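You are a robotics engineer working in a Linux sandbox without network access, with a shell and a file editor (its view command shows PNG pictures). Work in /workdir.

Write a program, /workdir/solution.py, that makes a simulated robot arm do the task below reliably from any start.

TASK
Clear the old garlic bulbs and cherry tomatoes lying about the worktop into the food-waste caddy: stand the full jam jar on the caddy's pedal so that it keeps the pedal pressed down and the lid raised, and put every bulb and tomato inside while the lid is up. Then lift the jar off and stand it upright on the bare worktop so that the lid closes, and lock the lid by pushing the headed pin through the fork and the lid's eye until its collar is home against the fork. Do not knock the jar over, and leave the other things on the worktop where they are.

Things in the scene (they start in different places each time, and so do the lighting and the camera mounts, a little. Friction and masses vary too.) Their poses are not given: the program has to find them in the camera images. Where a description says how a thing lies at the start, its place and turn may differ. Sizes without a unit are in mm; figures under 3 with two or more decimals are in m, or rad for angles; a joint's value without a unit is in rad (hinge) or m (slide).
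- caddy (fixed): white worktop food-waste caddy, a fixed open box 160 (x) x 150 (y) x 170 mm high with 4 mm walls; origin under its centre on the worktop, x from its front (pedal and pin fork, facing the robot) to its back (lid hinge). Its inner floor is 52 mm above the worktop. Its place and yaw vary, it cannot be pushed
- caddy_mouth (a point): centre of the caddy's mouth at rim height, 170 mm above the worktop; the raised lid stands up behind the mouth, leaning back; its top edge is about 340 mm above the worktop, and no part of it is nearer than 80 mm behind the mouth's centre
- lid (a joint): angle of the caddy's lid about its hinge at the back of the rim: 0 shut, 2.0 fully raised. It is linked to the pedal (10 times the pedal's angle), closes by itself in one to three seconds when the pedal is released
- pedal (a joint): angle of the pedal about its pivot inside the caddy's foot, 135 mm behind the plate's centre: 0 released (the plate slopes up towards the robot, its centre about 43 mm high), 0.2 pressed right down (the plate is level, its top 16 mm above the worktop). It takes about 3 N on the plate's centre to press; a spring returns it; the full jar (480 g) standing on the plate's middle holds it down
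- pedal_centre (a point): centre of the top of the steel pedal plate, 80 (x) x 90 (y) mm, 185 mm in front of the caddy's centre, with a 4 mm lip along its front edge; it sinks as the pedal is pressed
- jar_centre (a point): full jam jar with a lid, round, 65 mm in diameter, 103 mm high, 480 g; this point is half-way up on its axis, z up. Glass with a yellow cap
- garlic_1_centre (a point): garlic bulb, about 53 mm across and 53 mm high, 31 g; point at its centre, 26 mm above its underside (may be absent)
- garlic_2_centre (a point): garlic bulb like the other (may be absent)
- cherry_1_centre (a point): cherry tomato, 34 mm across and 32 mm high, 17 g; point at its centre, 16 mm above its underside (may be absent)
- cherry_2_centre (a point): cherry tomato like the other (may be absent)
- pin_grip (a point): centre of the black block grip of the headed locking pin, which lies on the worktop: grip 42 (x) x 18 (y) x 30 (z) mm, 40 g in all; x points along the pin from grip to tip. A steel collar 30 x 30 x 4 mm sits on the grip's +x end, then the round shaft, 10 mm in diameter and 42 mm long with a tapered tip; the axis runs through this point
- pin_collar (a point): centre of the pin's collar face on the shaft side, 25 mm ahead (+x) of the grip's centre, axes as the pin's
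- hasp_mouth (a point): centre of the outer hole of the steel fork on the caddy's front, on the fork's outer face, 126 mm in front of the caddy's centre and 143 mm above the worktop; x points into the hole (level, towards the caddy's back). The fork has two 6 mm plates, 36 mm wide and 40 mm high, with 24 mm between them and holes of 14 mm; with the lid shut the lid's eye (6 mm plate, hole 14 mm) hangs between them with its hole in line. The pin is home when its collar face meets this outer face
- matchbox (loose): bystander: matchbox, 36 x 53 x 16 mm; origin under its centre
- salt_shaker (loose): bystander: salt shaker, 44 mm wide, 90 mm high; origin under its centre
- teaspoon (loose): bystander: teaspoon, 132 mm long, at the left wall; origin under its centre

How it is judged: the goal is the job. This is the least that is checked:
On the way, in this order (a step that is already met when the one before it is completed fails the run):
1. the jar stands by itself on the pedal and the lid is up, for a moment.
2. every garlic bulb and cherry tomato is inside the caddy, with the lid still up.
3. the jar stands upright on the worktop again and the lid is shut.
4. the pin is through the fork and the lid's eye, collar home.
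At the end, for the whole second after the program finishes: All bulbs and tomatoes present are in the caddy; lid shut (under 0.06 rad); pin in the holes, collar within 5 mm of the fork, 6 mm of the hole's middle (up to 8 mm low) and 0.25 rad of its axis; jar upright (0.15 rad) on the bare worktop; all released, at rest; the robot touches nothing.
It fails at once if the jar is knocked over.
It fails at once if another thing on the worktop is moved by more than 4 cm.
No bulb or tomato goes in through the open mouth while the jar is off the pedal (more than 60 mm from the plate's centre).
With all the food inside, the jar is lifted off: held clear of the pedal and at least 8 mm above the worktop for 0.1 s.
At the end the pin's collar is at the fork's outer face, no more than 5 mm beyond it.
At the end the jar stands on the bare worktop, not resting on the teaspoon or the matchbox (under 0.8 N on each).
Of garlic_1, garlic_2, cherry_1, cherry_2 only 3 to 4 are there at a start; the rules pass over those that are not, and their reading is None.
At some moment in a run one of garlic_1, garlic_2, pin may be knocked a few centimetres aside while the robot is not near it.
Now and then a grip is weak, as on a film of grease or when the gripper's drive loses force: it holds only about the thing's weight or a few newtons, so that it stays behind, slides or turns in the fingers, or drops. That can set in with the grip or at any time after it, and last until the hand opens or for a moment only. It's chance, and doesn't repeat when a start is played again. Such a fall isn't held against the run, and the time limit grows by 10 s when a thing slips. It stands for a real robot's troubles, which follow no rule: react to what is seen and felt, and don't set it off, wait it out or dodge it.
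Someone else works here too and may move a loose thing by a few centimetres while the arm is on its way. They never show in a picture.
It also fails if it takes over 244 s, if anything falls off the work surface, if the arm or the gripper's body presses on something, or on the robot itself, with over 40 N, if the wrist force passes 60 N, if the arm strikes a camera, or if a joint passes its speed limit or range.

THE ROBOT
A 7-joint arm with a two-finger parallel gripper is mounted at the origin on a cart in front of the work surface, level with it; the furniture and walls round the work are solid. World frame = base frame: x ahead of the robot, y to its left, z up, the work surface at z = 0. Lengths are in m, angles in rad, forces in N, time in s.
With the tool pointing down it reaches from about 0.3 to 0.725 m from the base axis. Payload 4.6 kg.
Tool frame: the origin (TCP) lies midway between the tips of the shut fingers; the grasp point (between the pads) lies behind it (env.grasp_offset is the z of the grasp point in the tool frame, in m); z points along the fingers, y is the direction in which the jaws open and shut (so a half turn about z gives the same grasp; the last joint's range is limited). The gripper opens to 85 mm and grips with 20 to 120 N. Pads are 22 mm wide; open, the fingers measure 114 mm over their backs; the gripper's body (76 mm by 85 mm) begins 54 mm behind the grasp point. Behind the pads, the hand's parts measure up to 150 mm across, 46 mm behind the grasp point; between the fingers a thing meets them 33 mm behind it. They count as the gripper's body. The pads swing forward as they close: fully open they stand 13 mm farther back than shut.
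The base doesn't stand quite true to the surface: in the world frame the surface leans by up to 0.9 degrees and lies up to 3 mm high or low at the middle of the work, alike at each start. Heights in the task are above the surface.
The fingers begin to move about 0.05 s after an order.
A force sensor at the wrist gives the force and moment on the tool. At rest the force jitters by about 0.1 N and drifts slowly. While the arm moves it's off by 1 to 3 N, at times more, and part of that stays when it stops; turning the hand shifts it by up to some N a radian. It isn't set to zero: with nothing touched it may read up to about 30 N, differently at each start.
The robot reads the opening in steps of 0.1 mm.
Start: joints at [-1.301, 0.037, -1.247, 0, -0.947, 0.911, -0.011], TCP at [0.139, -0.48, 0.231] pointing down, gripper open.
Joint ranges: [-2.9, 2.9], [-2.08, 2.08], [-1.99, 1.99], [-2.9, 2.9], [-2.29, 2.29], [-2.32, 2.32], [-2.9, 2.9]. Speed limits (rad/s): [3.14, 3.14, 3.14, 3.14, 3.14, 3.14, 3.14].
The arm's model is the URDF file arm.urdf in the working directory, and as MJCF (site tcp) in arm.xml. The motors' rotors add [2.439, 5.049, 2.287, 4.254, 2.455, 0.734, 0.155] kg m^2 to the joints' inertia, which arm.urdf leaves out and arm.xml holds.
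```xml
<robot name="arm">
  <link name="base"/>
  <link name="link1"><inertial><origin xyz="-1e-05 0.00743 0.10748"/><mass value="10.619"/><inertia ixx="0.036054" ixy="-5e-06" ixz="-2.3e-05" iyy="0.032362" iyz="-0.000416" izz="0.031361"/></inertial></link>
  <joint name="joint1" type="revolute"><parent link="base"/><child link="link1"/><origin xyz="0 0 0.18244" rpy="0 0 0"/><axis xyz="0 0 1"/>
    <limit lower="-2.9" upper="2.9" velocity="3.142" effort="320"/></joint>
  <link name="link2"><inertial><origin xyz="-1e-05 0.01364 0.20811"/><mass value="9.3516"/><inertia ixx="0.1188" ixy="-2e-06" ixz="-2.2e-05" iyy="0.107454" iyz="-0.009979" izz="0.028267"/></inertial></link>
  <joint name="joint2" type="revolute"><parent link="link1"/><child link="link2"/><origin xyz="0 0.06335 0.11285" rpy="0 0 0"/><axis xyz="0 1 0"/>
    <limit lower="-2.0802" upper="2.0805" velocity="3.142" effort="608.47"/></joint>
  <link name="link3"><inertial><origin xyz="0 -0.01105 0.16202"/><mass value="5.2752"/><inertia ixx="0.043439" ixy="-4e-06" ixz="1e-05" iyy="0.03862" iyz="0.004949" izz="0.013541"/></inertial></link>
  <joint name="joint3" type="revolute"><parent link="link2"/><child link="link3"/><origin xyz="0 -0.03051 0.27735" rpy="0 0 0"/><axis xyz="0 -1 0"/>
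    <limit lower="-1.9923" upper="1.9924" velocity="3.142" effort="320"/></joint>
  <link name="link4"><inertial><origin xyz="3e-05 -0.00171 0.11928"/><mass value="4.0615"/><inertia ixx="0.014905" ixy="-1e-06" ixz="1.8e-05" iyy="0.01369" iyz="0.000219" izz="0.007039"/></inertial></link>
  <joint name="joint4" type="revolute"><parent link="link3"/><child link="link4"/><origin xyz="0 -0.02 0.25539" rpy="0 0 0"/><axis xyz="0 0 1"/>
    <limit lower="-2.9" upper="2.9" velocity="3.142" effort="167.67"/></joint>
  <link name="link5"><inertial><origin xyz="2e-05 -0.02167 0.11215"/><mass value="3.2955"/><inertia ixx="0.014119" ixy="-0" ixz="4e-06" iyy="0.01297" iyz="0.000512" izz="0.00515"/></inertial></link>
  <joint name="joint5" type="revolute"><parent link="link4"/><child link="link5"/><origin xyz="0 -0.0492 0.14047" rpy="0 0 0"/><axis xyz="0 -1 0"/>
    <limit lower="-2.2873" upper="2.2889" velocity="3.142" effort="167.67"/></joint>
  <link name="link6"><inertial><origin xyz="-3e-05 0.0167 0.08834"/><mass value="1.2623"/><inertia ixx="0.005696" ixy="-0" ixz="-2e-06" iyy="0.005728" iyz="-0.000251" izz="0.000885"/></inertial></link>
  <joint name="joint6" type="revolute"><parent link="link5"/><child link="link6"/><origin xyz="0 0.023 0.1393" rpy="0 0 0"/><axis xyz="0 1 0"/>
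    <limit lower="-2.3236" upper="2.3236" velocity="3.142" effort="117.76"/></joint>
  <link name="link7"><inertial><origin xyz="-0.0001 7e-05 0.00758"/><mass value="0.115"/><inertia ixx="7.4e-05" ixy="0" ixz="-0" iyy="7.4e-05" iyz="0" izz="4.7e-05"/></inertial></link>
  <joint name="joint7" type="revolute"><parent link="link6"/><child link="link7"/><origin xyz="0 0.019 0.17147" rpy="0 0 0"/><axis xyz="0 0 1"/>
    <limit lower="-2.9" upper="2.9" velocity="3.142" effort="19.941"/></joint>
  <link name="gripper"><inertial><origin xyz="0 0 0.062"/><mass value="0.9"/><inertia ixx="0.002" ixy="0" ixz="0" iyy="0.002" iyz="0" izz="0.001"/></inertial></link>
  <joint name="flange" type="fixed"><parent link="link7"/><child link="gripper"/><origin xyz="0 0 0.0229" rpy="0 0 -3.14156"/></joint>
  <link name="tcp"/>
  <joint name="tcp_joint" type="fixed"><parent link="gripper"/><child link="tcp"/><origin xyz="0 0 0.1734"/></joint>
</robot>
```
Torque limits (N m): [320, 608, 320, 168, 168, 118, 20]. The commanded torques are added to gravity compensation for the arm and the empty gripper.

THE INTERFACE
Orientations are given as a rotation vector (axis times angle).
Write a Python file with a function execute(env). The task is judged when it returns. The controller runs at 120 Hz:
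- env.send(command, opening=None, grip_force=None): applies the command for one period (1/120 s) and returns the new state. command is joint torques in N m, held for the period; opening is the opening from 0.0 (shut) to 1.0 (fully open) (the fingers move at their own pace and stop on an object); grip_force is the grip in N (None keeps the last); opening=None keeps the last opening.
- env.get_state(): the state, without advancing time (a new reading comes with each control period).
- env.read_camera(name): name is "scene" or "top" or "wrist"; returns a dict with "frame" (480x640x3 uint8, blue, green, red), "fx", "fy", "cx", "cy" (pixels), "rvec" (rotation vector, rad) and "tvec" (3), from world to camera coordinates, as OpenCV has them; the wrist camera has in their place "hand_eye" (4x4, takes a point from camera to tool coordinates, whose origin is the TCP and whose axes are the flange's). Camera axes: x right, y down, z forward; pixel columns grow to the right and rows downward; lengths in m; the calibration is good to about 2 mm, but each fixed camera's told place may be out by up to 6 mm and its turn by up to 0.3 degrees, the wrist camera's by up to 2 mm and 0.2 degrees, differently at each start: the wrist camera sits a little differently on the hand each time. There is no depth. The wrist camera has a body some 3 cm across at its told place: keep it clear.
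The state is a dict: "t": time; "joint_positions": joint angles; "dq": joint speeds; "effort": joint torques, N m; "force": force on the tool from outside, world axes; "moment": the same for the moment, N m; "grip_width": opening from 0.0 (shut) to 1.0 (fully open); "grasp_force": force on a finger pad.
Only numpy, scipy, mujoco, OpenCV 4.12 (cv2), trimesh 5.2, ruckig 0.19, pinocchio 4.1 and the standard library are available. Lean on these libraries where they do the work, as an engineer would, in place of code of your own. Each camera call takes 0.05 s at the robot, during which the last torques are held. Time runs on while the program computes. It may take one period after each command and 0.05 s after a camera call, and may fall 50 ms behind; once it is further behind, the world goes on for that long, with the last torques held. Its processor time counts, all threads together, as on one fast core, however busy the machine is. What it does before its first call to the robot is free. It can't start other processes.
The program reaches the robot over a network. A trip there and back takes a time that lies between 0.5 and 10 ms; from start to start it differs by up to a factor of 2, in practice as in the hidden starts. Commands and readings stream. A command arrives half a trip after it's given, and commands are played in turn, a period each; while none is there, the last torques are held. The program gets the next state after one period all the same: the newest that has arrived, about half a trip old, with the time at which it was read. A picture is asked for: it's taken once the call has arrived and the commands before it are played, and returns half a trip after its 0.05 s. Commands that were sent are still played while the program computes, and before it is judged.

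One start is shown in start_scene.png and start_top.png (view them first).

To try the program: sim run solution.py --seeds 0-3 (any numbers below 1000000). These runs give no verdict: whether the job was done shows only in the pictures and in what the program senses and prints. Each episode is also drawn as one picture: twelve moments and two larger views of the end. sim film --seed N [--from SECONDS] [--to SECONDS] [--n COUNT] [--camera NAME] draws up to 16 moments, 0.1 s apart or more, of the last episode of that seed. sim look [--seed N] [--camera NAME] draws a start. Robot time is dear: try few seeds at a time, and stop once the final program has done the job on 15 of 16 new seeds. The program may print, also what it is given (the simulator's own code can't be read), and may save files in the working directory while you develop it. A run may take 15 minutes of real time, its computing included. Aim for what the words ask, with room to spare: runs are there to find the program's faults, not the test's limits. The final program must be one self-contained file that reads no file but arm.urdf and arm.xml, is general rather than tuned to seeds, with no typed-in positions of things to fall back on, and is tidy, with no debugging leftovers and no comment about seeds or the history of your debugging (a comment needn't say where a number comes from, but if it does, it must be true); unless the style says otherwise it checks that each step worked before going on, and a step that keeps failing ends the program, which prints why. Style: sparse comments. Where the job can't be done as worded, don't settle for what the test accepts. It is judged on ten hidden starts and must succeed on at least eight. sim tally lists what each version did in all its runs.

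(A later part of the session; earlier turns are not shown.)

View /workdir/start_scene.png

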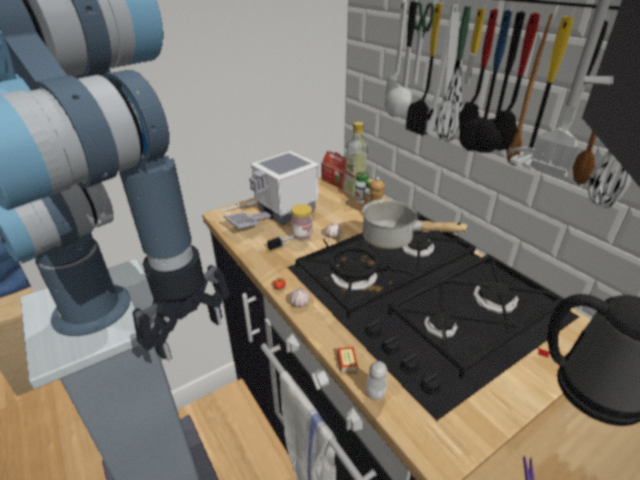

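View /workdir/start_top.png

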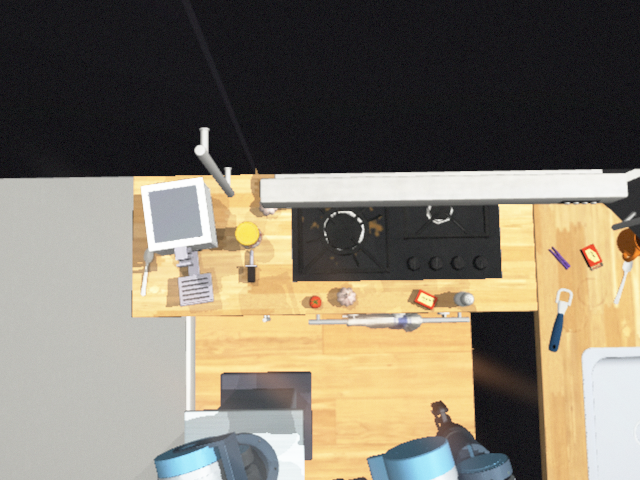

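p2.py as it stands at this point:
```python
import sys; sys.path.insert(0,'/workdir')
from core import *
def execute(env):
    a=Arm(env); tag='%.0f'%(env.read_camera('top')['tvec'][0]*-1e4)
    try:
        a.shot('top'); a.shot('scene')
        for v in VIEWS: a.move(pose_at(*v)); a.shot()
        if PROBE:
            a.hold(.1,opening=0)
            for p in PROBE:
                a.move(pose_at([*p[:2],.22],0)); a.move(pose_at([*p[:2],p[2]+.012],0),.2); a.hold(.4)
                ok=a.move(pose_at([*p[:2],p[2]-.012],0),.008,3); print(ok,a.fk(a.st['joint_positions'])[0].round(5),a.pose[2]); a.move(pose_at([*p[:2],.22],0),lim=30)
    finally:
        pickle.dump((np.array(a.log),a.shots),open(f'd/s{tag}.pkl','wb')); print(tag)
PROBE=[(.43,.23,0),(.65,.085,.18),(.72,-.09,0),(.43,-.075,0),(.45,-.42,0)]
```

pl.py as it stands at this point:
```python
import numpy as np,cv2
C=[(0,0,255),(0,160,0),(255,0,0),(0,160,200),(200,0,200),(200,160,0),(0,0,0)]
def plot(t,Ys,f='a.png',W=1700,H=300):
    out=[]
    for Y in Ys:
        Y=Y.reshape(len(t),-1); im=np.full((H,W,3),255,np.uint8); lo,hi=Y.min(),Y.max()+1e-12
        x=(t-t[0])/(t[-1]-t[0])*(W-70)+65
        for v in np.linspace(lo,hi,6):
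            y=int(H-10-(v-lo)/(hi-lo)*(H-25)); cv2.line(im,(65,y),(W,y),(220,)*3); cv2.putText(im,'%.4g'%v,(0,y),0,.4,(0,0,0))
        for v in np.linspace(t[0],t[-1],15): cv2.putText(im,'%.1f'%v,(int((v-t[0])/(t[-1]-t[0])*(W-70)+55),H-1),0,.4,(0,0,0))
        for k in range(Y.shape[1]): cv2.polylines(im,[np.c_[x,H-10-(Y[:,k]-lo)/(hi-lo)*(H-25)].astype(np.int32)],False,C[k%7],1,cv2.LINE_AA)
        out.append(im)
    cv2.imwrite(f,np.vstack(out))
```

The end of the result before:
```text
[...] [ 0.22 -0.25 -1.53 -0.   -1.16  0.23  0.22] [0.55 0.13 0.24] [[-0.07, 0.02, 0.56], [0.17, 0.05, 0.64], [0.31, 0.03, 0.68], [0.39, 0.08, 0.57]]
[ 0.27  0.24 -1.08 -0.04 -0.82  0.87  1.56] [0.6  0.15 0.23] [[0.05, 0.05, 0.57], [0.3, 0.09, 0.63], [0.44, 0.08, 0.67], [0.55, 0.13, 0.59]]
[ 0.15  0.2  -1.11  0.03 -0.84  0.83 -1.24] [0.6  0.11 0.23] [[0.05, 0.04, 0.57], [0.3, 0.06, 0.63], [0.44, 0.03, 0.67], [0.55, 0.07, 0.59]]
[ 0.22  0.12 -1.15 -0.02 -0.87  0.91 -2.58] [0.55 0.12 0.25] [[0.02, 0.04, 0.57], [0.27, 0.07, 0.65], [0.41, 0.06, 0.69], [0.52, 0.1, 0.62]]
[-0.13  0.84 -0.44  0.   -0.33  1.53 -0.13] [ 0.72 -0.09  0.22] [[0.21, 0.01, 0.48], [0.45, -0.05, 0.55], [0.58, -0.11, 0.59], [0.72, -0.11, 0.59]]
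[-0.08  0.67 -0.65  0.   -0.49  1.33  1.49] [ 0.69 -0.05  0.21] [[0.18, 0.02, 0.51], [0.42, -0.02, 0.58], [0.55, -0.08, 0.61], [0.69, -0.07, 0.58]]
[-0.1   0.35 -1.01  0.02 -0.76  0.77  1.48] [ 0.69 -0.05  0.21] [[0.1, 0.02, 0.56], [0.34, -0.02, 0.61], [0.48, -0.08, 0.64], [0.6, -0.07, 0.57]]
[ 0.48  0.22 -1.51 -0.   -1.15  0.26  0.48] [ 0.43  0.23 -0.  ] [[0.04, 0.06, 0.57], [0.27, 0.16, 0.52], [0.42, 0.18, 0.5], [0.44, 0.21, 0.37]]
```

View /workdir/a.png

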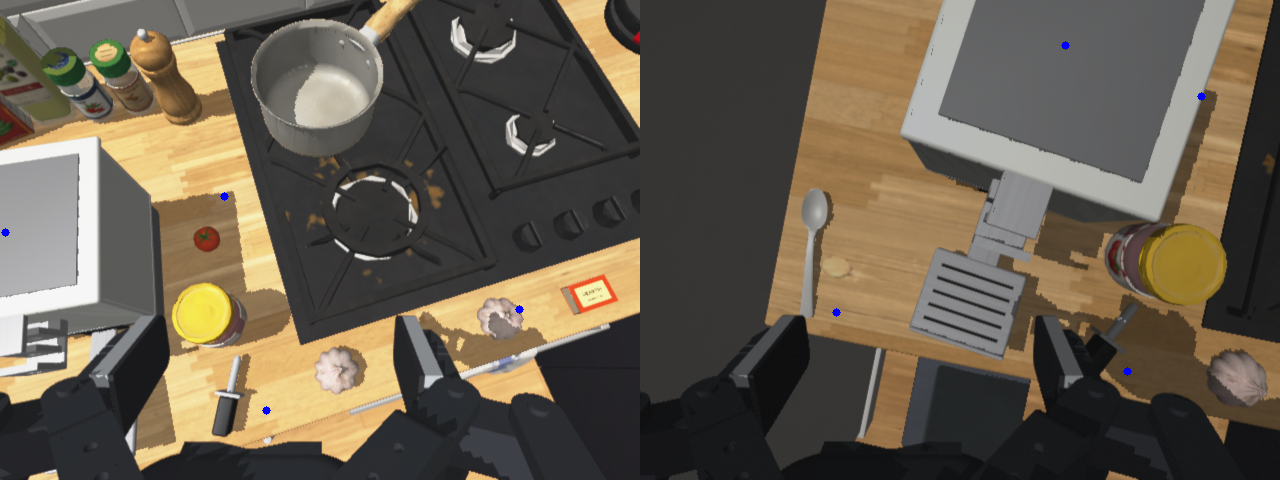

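```bash
cd /workdir; sed -i 's/^PROBE=.*/PROBE=[(.43,.21,0),(.65,.085,.18),(.715,-.10,0),(.425,-.09,0)]/' p2.py; sim run p2.py --seeds 2; sed -i 's/^PROBE=.*/PROBE=[]/' p2.py; sim run p2.py --seeds 1,5,6; ls d
```

```text
seed 2: ran (37.01 s)
  peaks (forces smoothed over 0.04 s; joint_speed as a share of its limit): {'wrist_N': 7.34, 'joint_speed': 0.48}; upsets: ['jam_jar was moved 19 mm at 26.0 s']
  printed:
    False [ 0.43005  0.20998 -0.00151] -0.0016133333333333347
    False [0.64999 0.08502 0.1801 ] 0.1799866666666667
    False [ 0.71505 -0.10001  0.00238] 0.002253333333333333
    False [ 0.42506 -0.08997 -0.00071] -0.0008133333333333048
    1607
seed 2 drawn, picture: /workdir/pics/film_3_2.png
1 run
seed 1: ran (13.52 s)
  peaks (forces smoothed over 0.04 s; joint_speed as a share of its limit): {'wrist_N': 0.9, 'joint_speed': 0.46}
  printed:
    1723
seed 5: ran (13.52 s)
  peaks (forces smoothed over 0.04 s; joint_speed as a share of its limit): {'wrist_N': 0.91, 'joint_speed': 0.46}
  printed:
    1708
seed 6: ran (13.52 s)
  peaks (forces smoothed over 0.04 s; joint_speed as a share of its limit): {'wrist_N': 0.91, 'joint_speed': 0.46}
  printed:
    2036
seed 1 drawn, picture: /workdir/pics/film_6_1.png
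seed 5 drawn, picture: /workdir/pics/film_6_5.png
seed 6 drawn, picture: /workdir/pics/film_6_6.png
3 run
c0.pkl
p1.pkl
s1607.pkl
s1708.pkl
s1723.pkl
s2036.pkl
```

```bash
cd /workdir; python - <<'E'
import pickle,cv2,numpy as np
from pl import plot
rows=[]
for t in (1607,1723,1708,2036):
    L,S=pickle.load(open(f'd/s{t}.pkl','rb'))
    rows.append([c['frame'] for c in S[2:8]])
    print(abs(L[1:,22:29]-L[1:,1:8]+L[1:,8:15]*.5/120).max(0).round(4))
    if t==1607: plot(L[:,0],[L[:,22:29]-L[:,1:8]+L[:,8:15]*.5/120,L[:,8:15],L[:,15:22],L[:,36:39]],'c.png')
cv2.imwrite('a.png',np.vstack([np.hstack(r[:3]) for r in rows]))
cv2.imwrite('b.png',np.vstack([np.hstack(r[3:]) for r in rows]))
E
```

View /workdir/a.png

View /workdir/b.png

View /workdir/c.png

```text
[0.0021 0.002  0.0021 0.0006 0.001  0.0018 0.0044]
[0.0011 0.001  0.0016 0.0006 0.0009 0.0018 0.0022]
[0.0011 0.001  0.0016 0.0006 0.0009 0.0018 0.0022]
[0.0011 0.001  0.0016 0.0006 0.0009 0.0018 0.0022]
```

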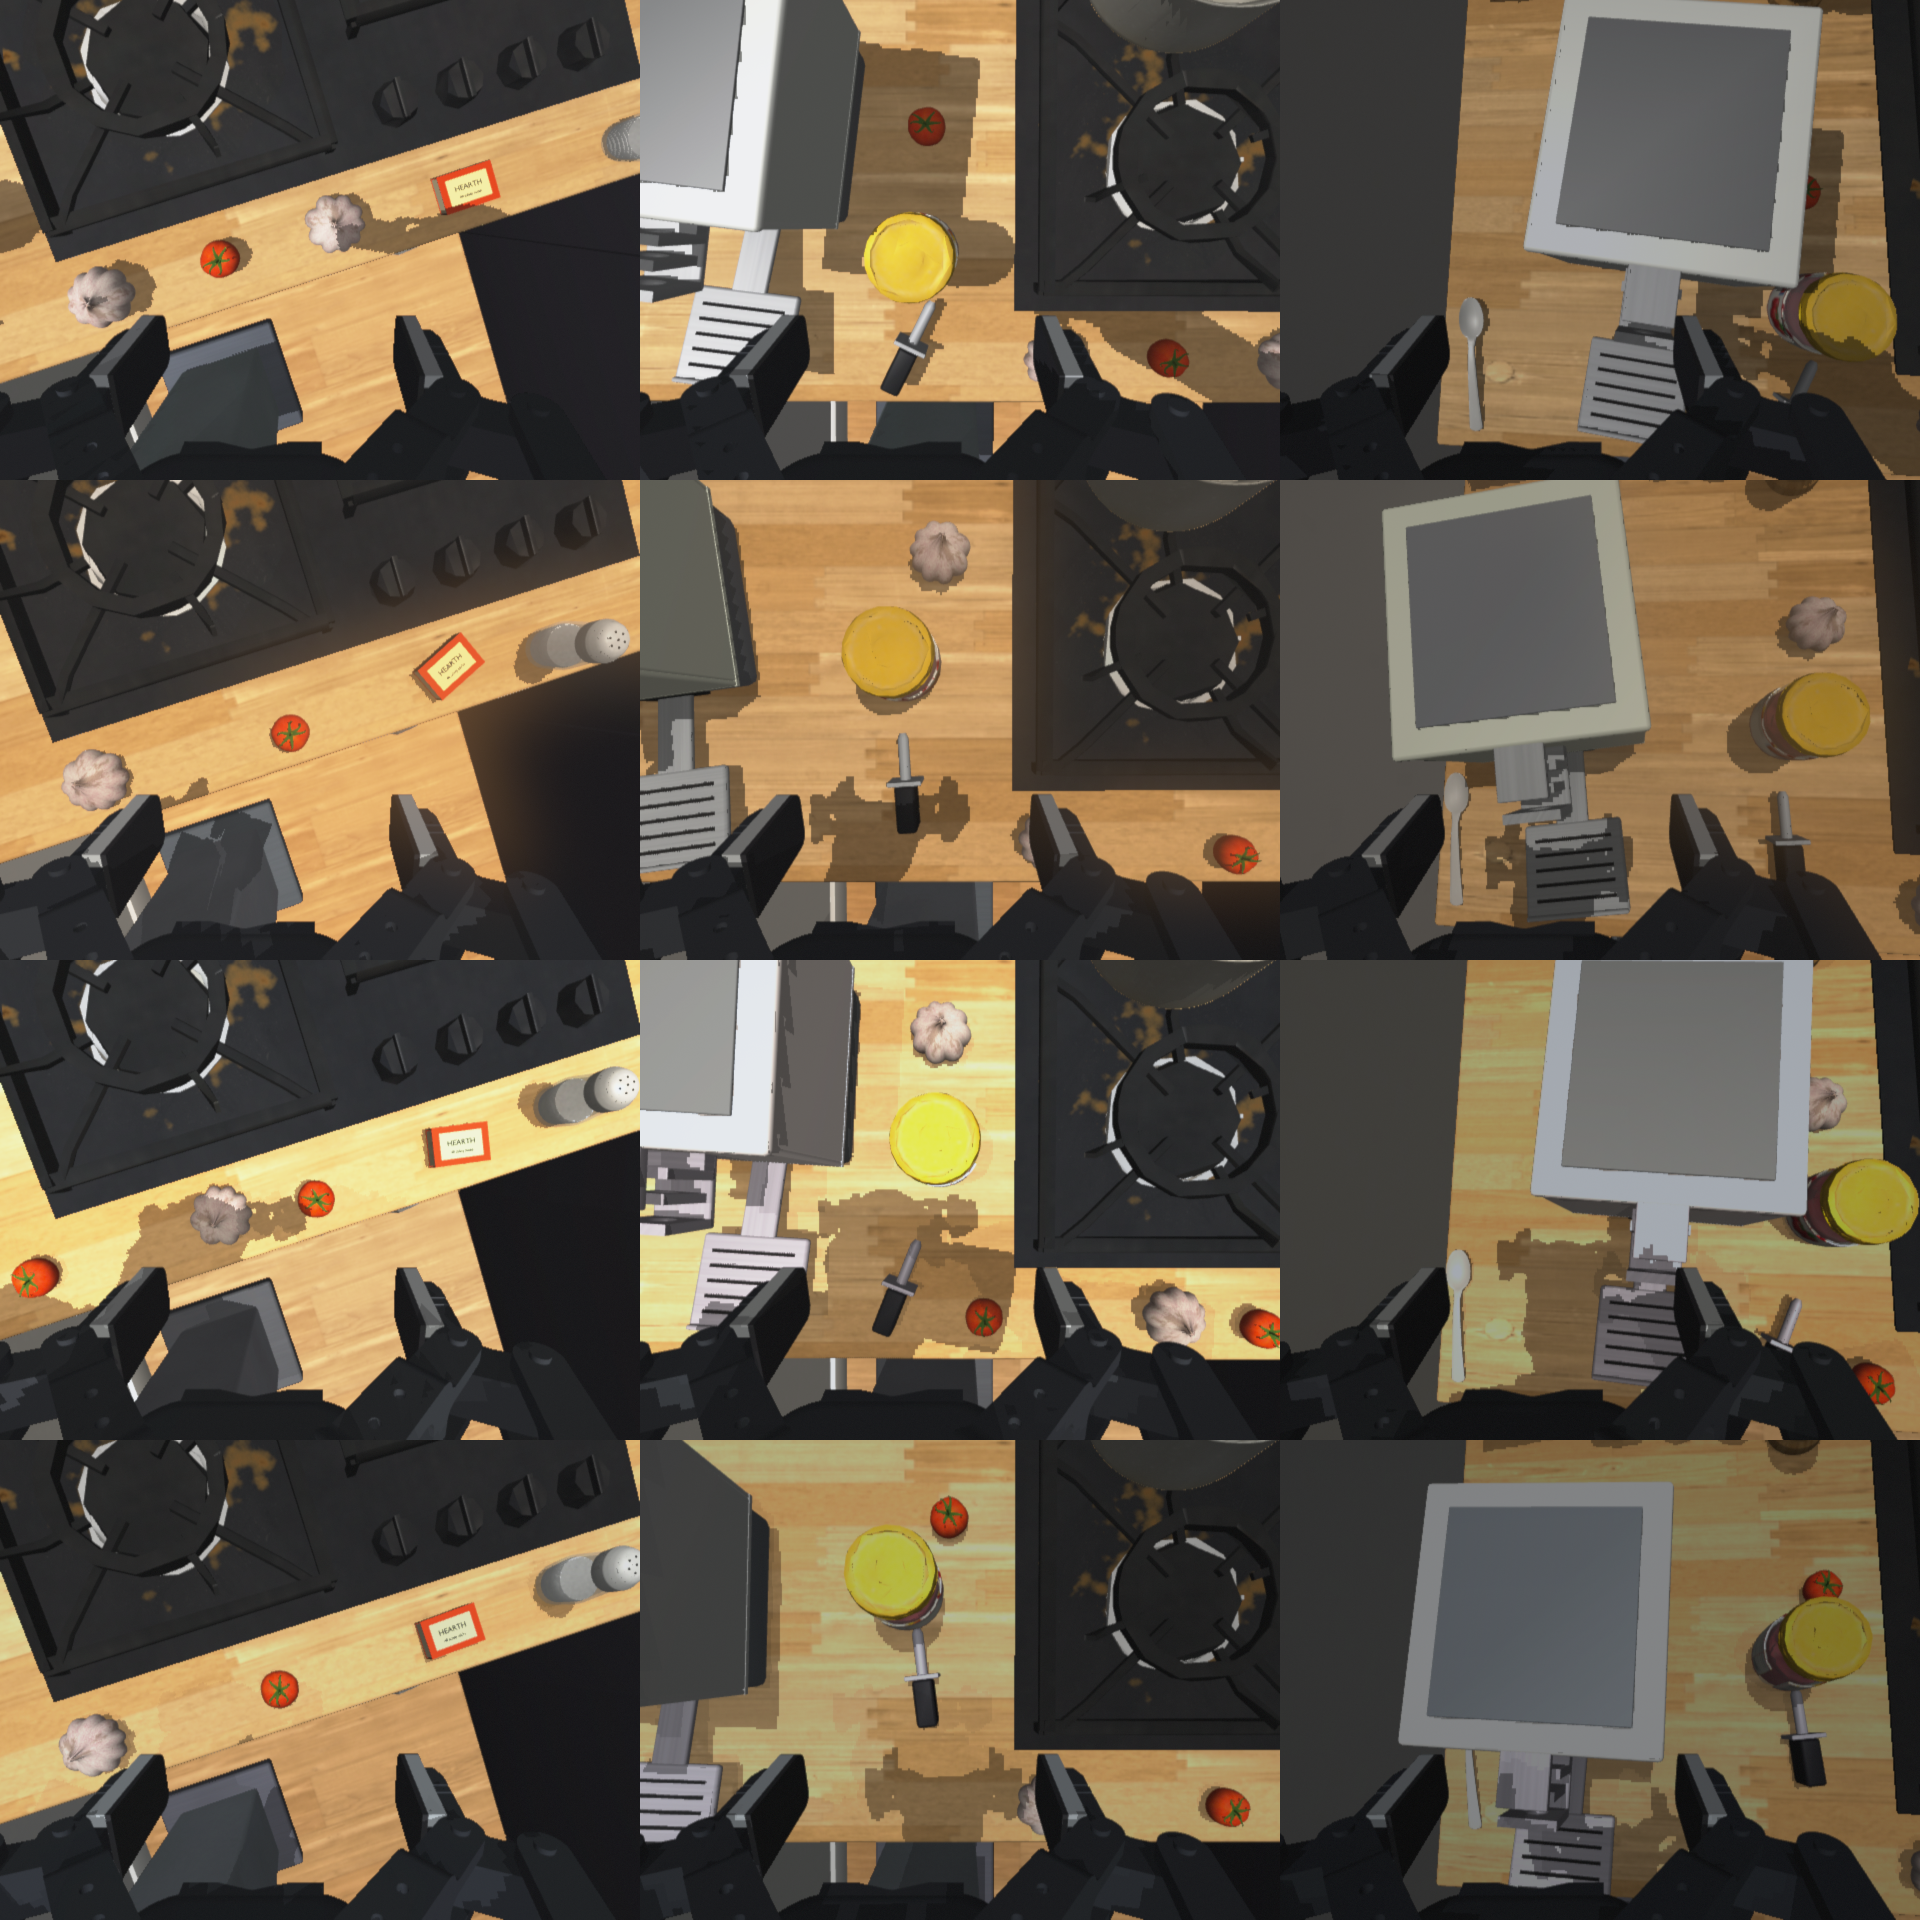

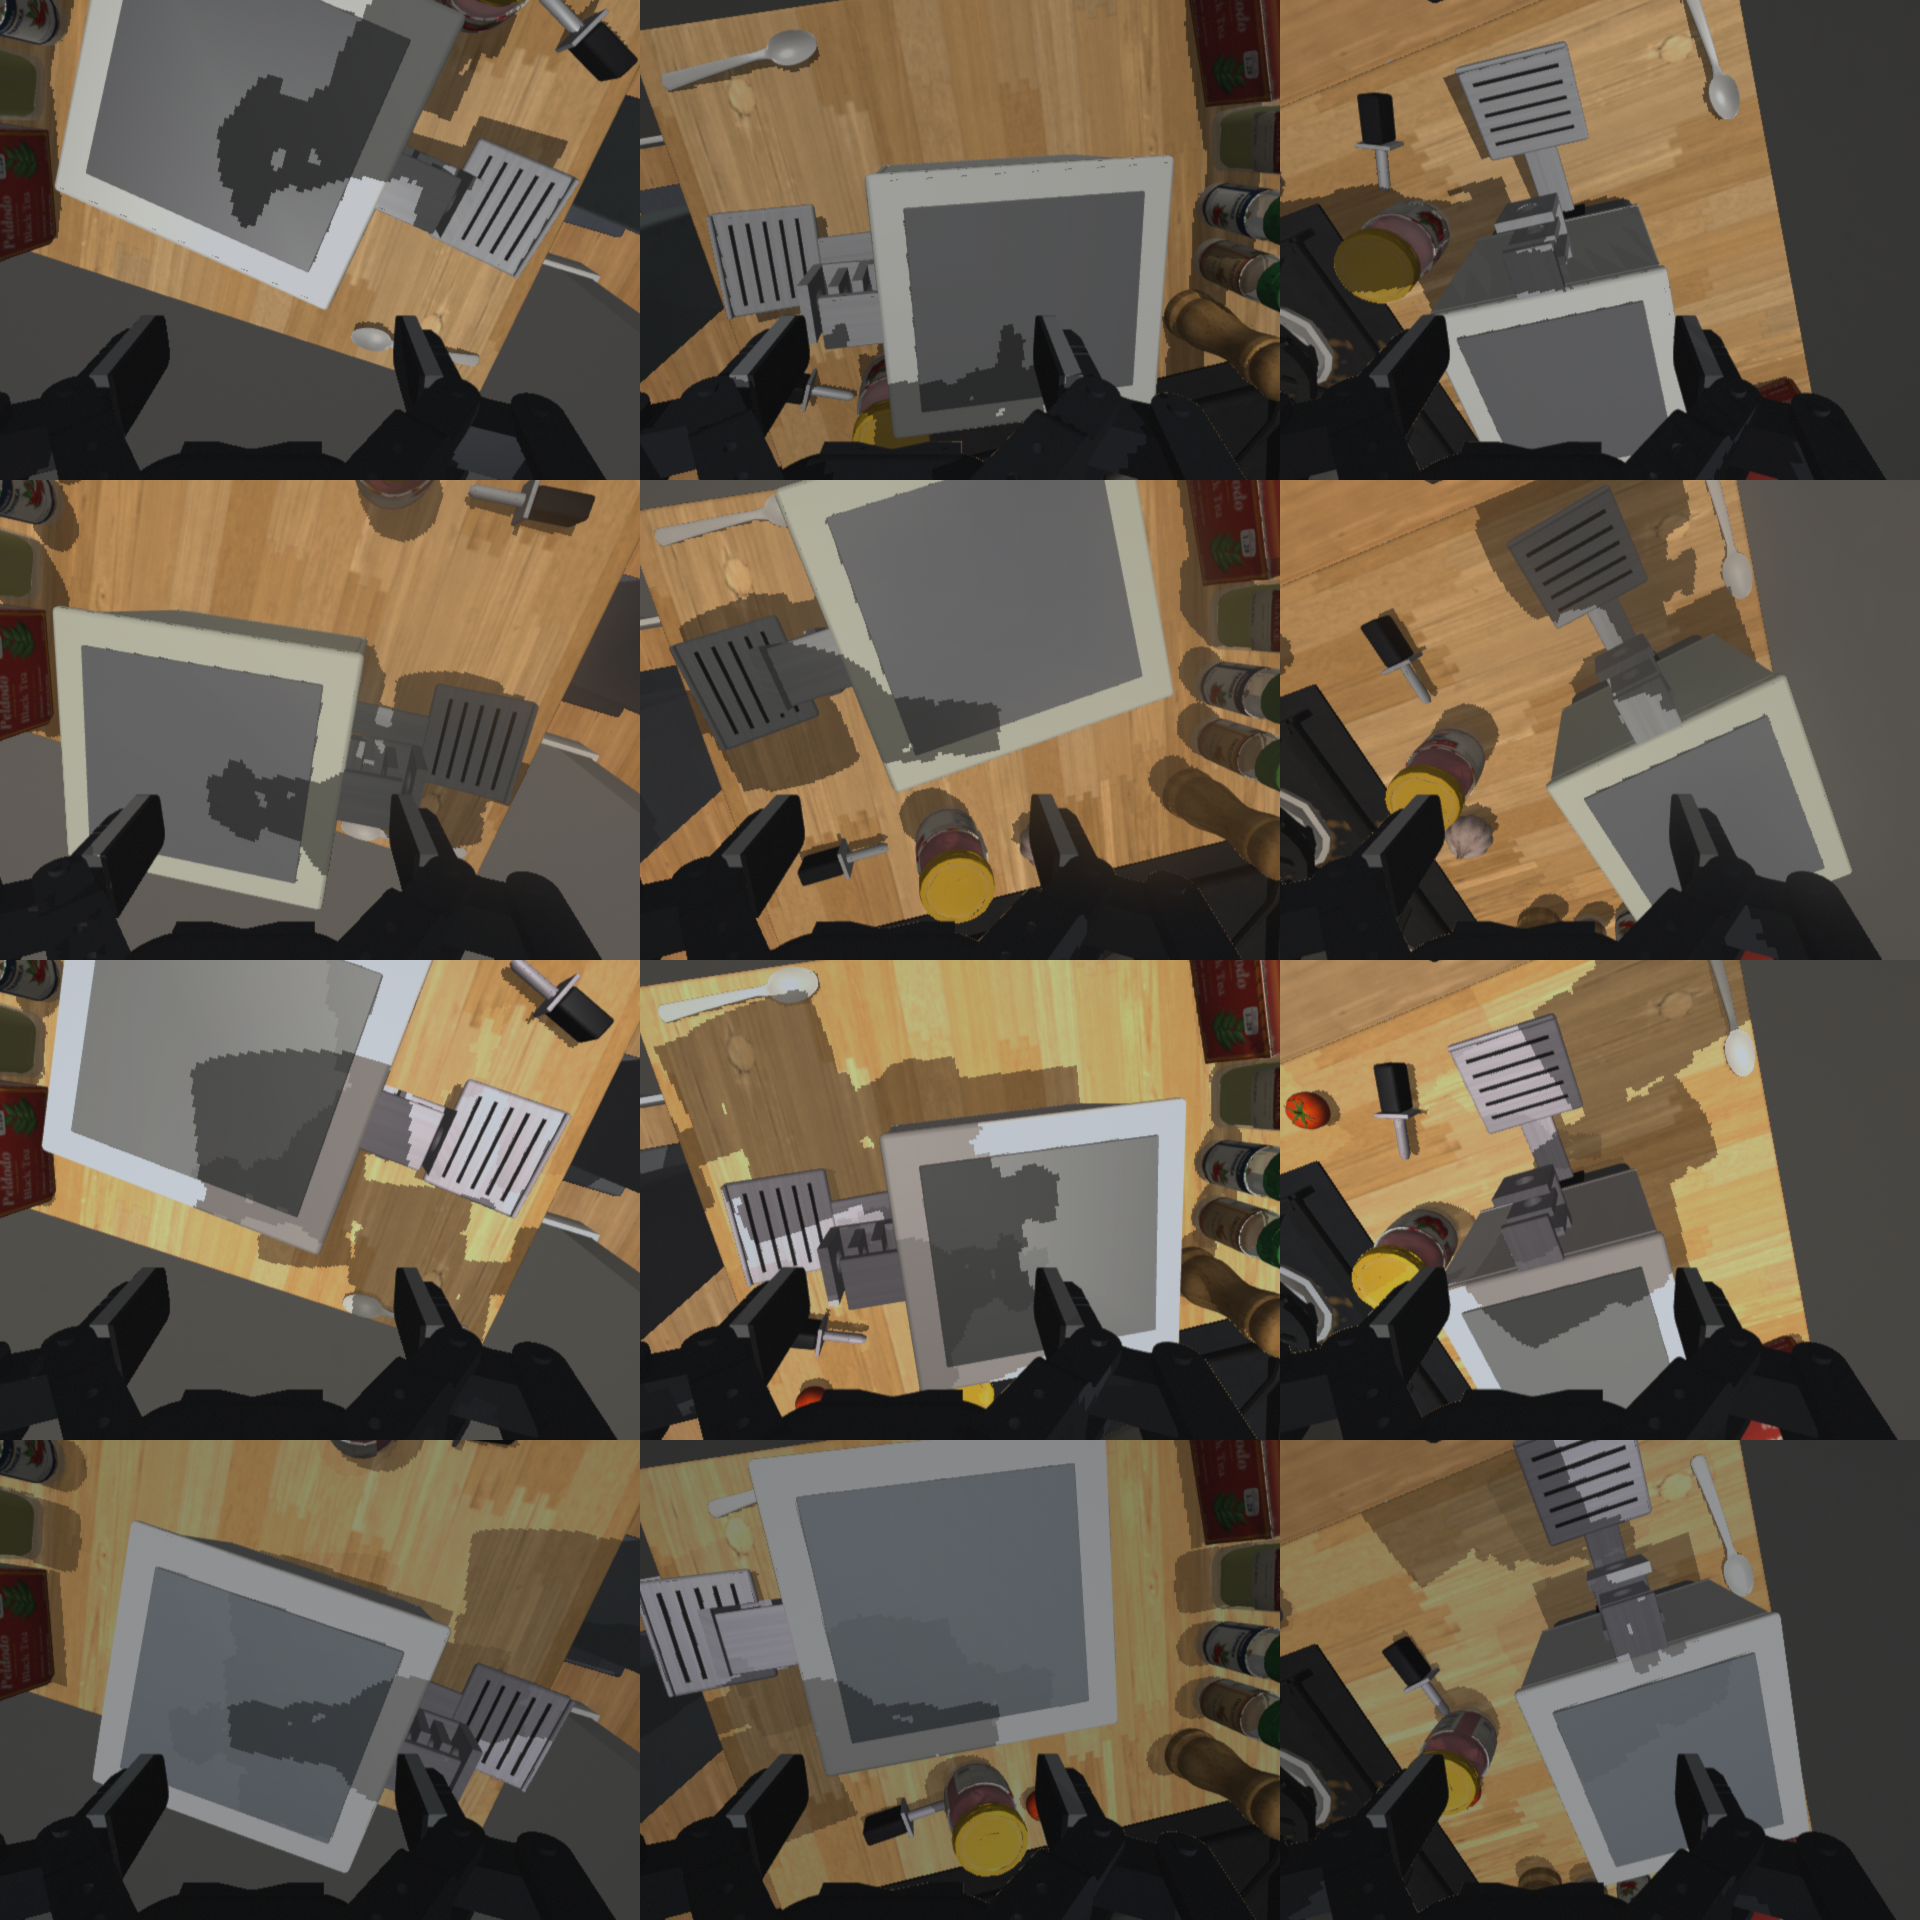

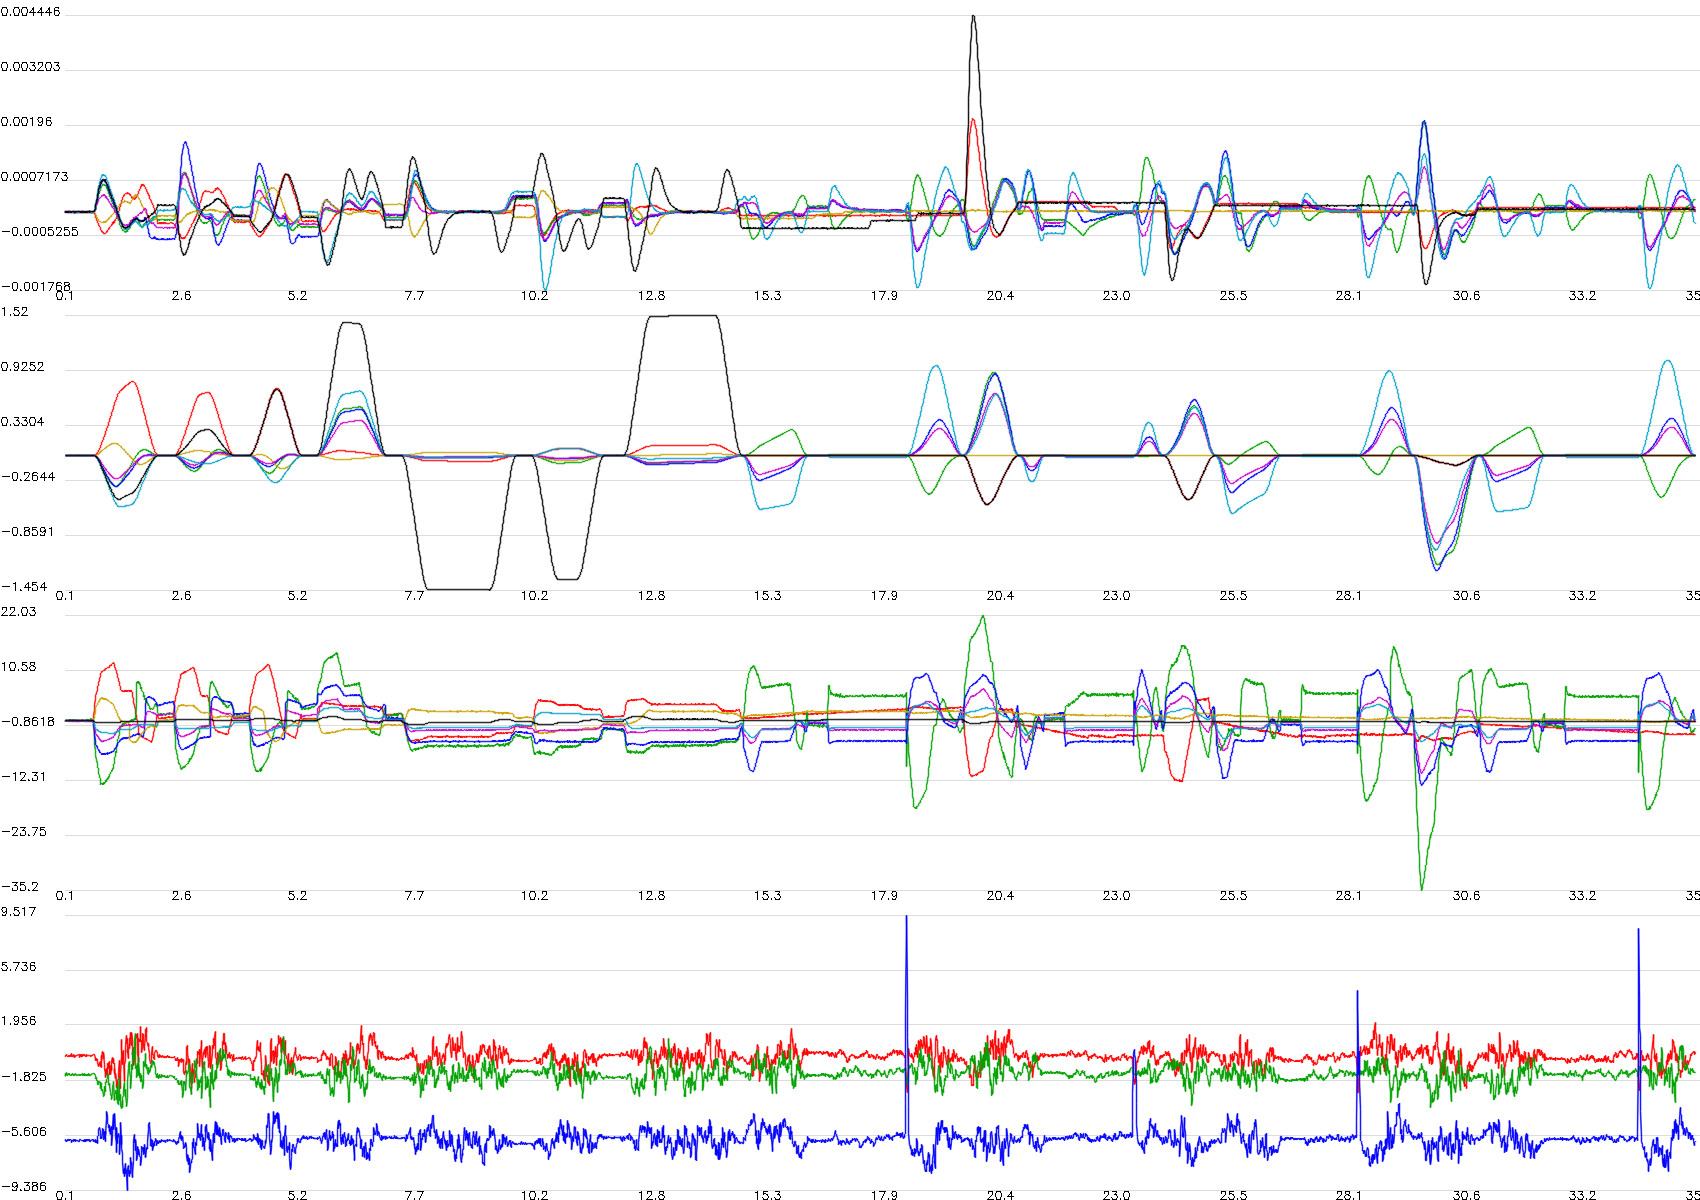

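```bash
cd /workdir; python - <<'E'
import pickle,cv2,numpy as np
P=np.array([[ 0.43005,0.20998,-0.00151],[ 0.71505,-0.10001,0.00238],[ 0.42506,-0.08997,-0.00071]])
print(np.linalg.solve(np.c_[np.ones(3),P[:,:2]],P[:,2]))
rows=[]
W=np.full((900,1000,3),255,np.uint8)
for k,t in enumerate((1607,1723,1708,2036)):
    L,S=pickle.load(open(f'd/s{t}.pkl','rb'))
    r=[]
    for c in S[2:5]:
        f=np.log(cv2.GaussianBlur(c['frame'],(3,3),0).astype(np.float32)+4)
        a=f[...,2]-f[...,1]; b=f[...,1]-f[...,0]; V=c['frame'].max(2)
        o=np.zeros_like(c['frame'])
        o[(b>.22)]=(60,90,120)
        o[(b<.22)]=(128,128,128); o[(b<.22)&(V<55)]=(30,30,30)
        o[(a-.5*b>.05)&(b<.25)&(V>50)]=(255,150,255)
        o[(a>.6)]=(0,0,255)
        o[(b>.85)&(a<.4)]=(0,255,255)
        r.append(o)
        x=((b+.3)*500).astype(int).clip(0,999); y=(800-a*500).astype(int).clip(0,899); m=V>55; W[y[m][::5],x[m][::5]]=c['frame'][m][::5]
    rows.append(np.hstack(r))
for v in np.arange(-.2,1.7,.2): cv2.putText(W,'%.1f'%v,(int((v+.3)*500),890),0,.4,0);cv2.putText(W,'%.1f'%v,(0,int(800-v*500)),0,.4,0)
cv2.imwrite('a.png',np.vstack(rows));cv2.imwrite('b.png',W)
E
```

View /workdir/a.png

View /workdir/b.png

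```text
[-0.00545317  0.01055712 -0.00284274]
```

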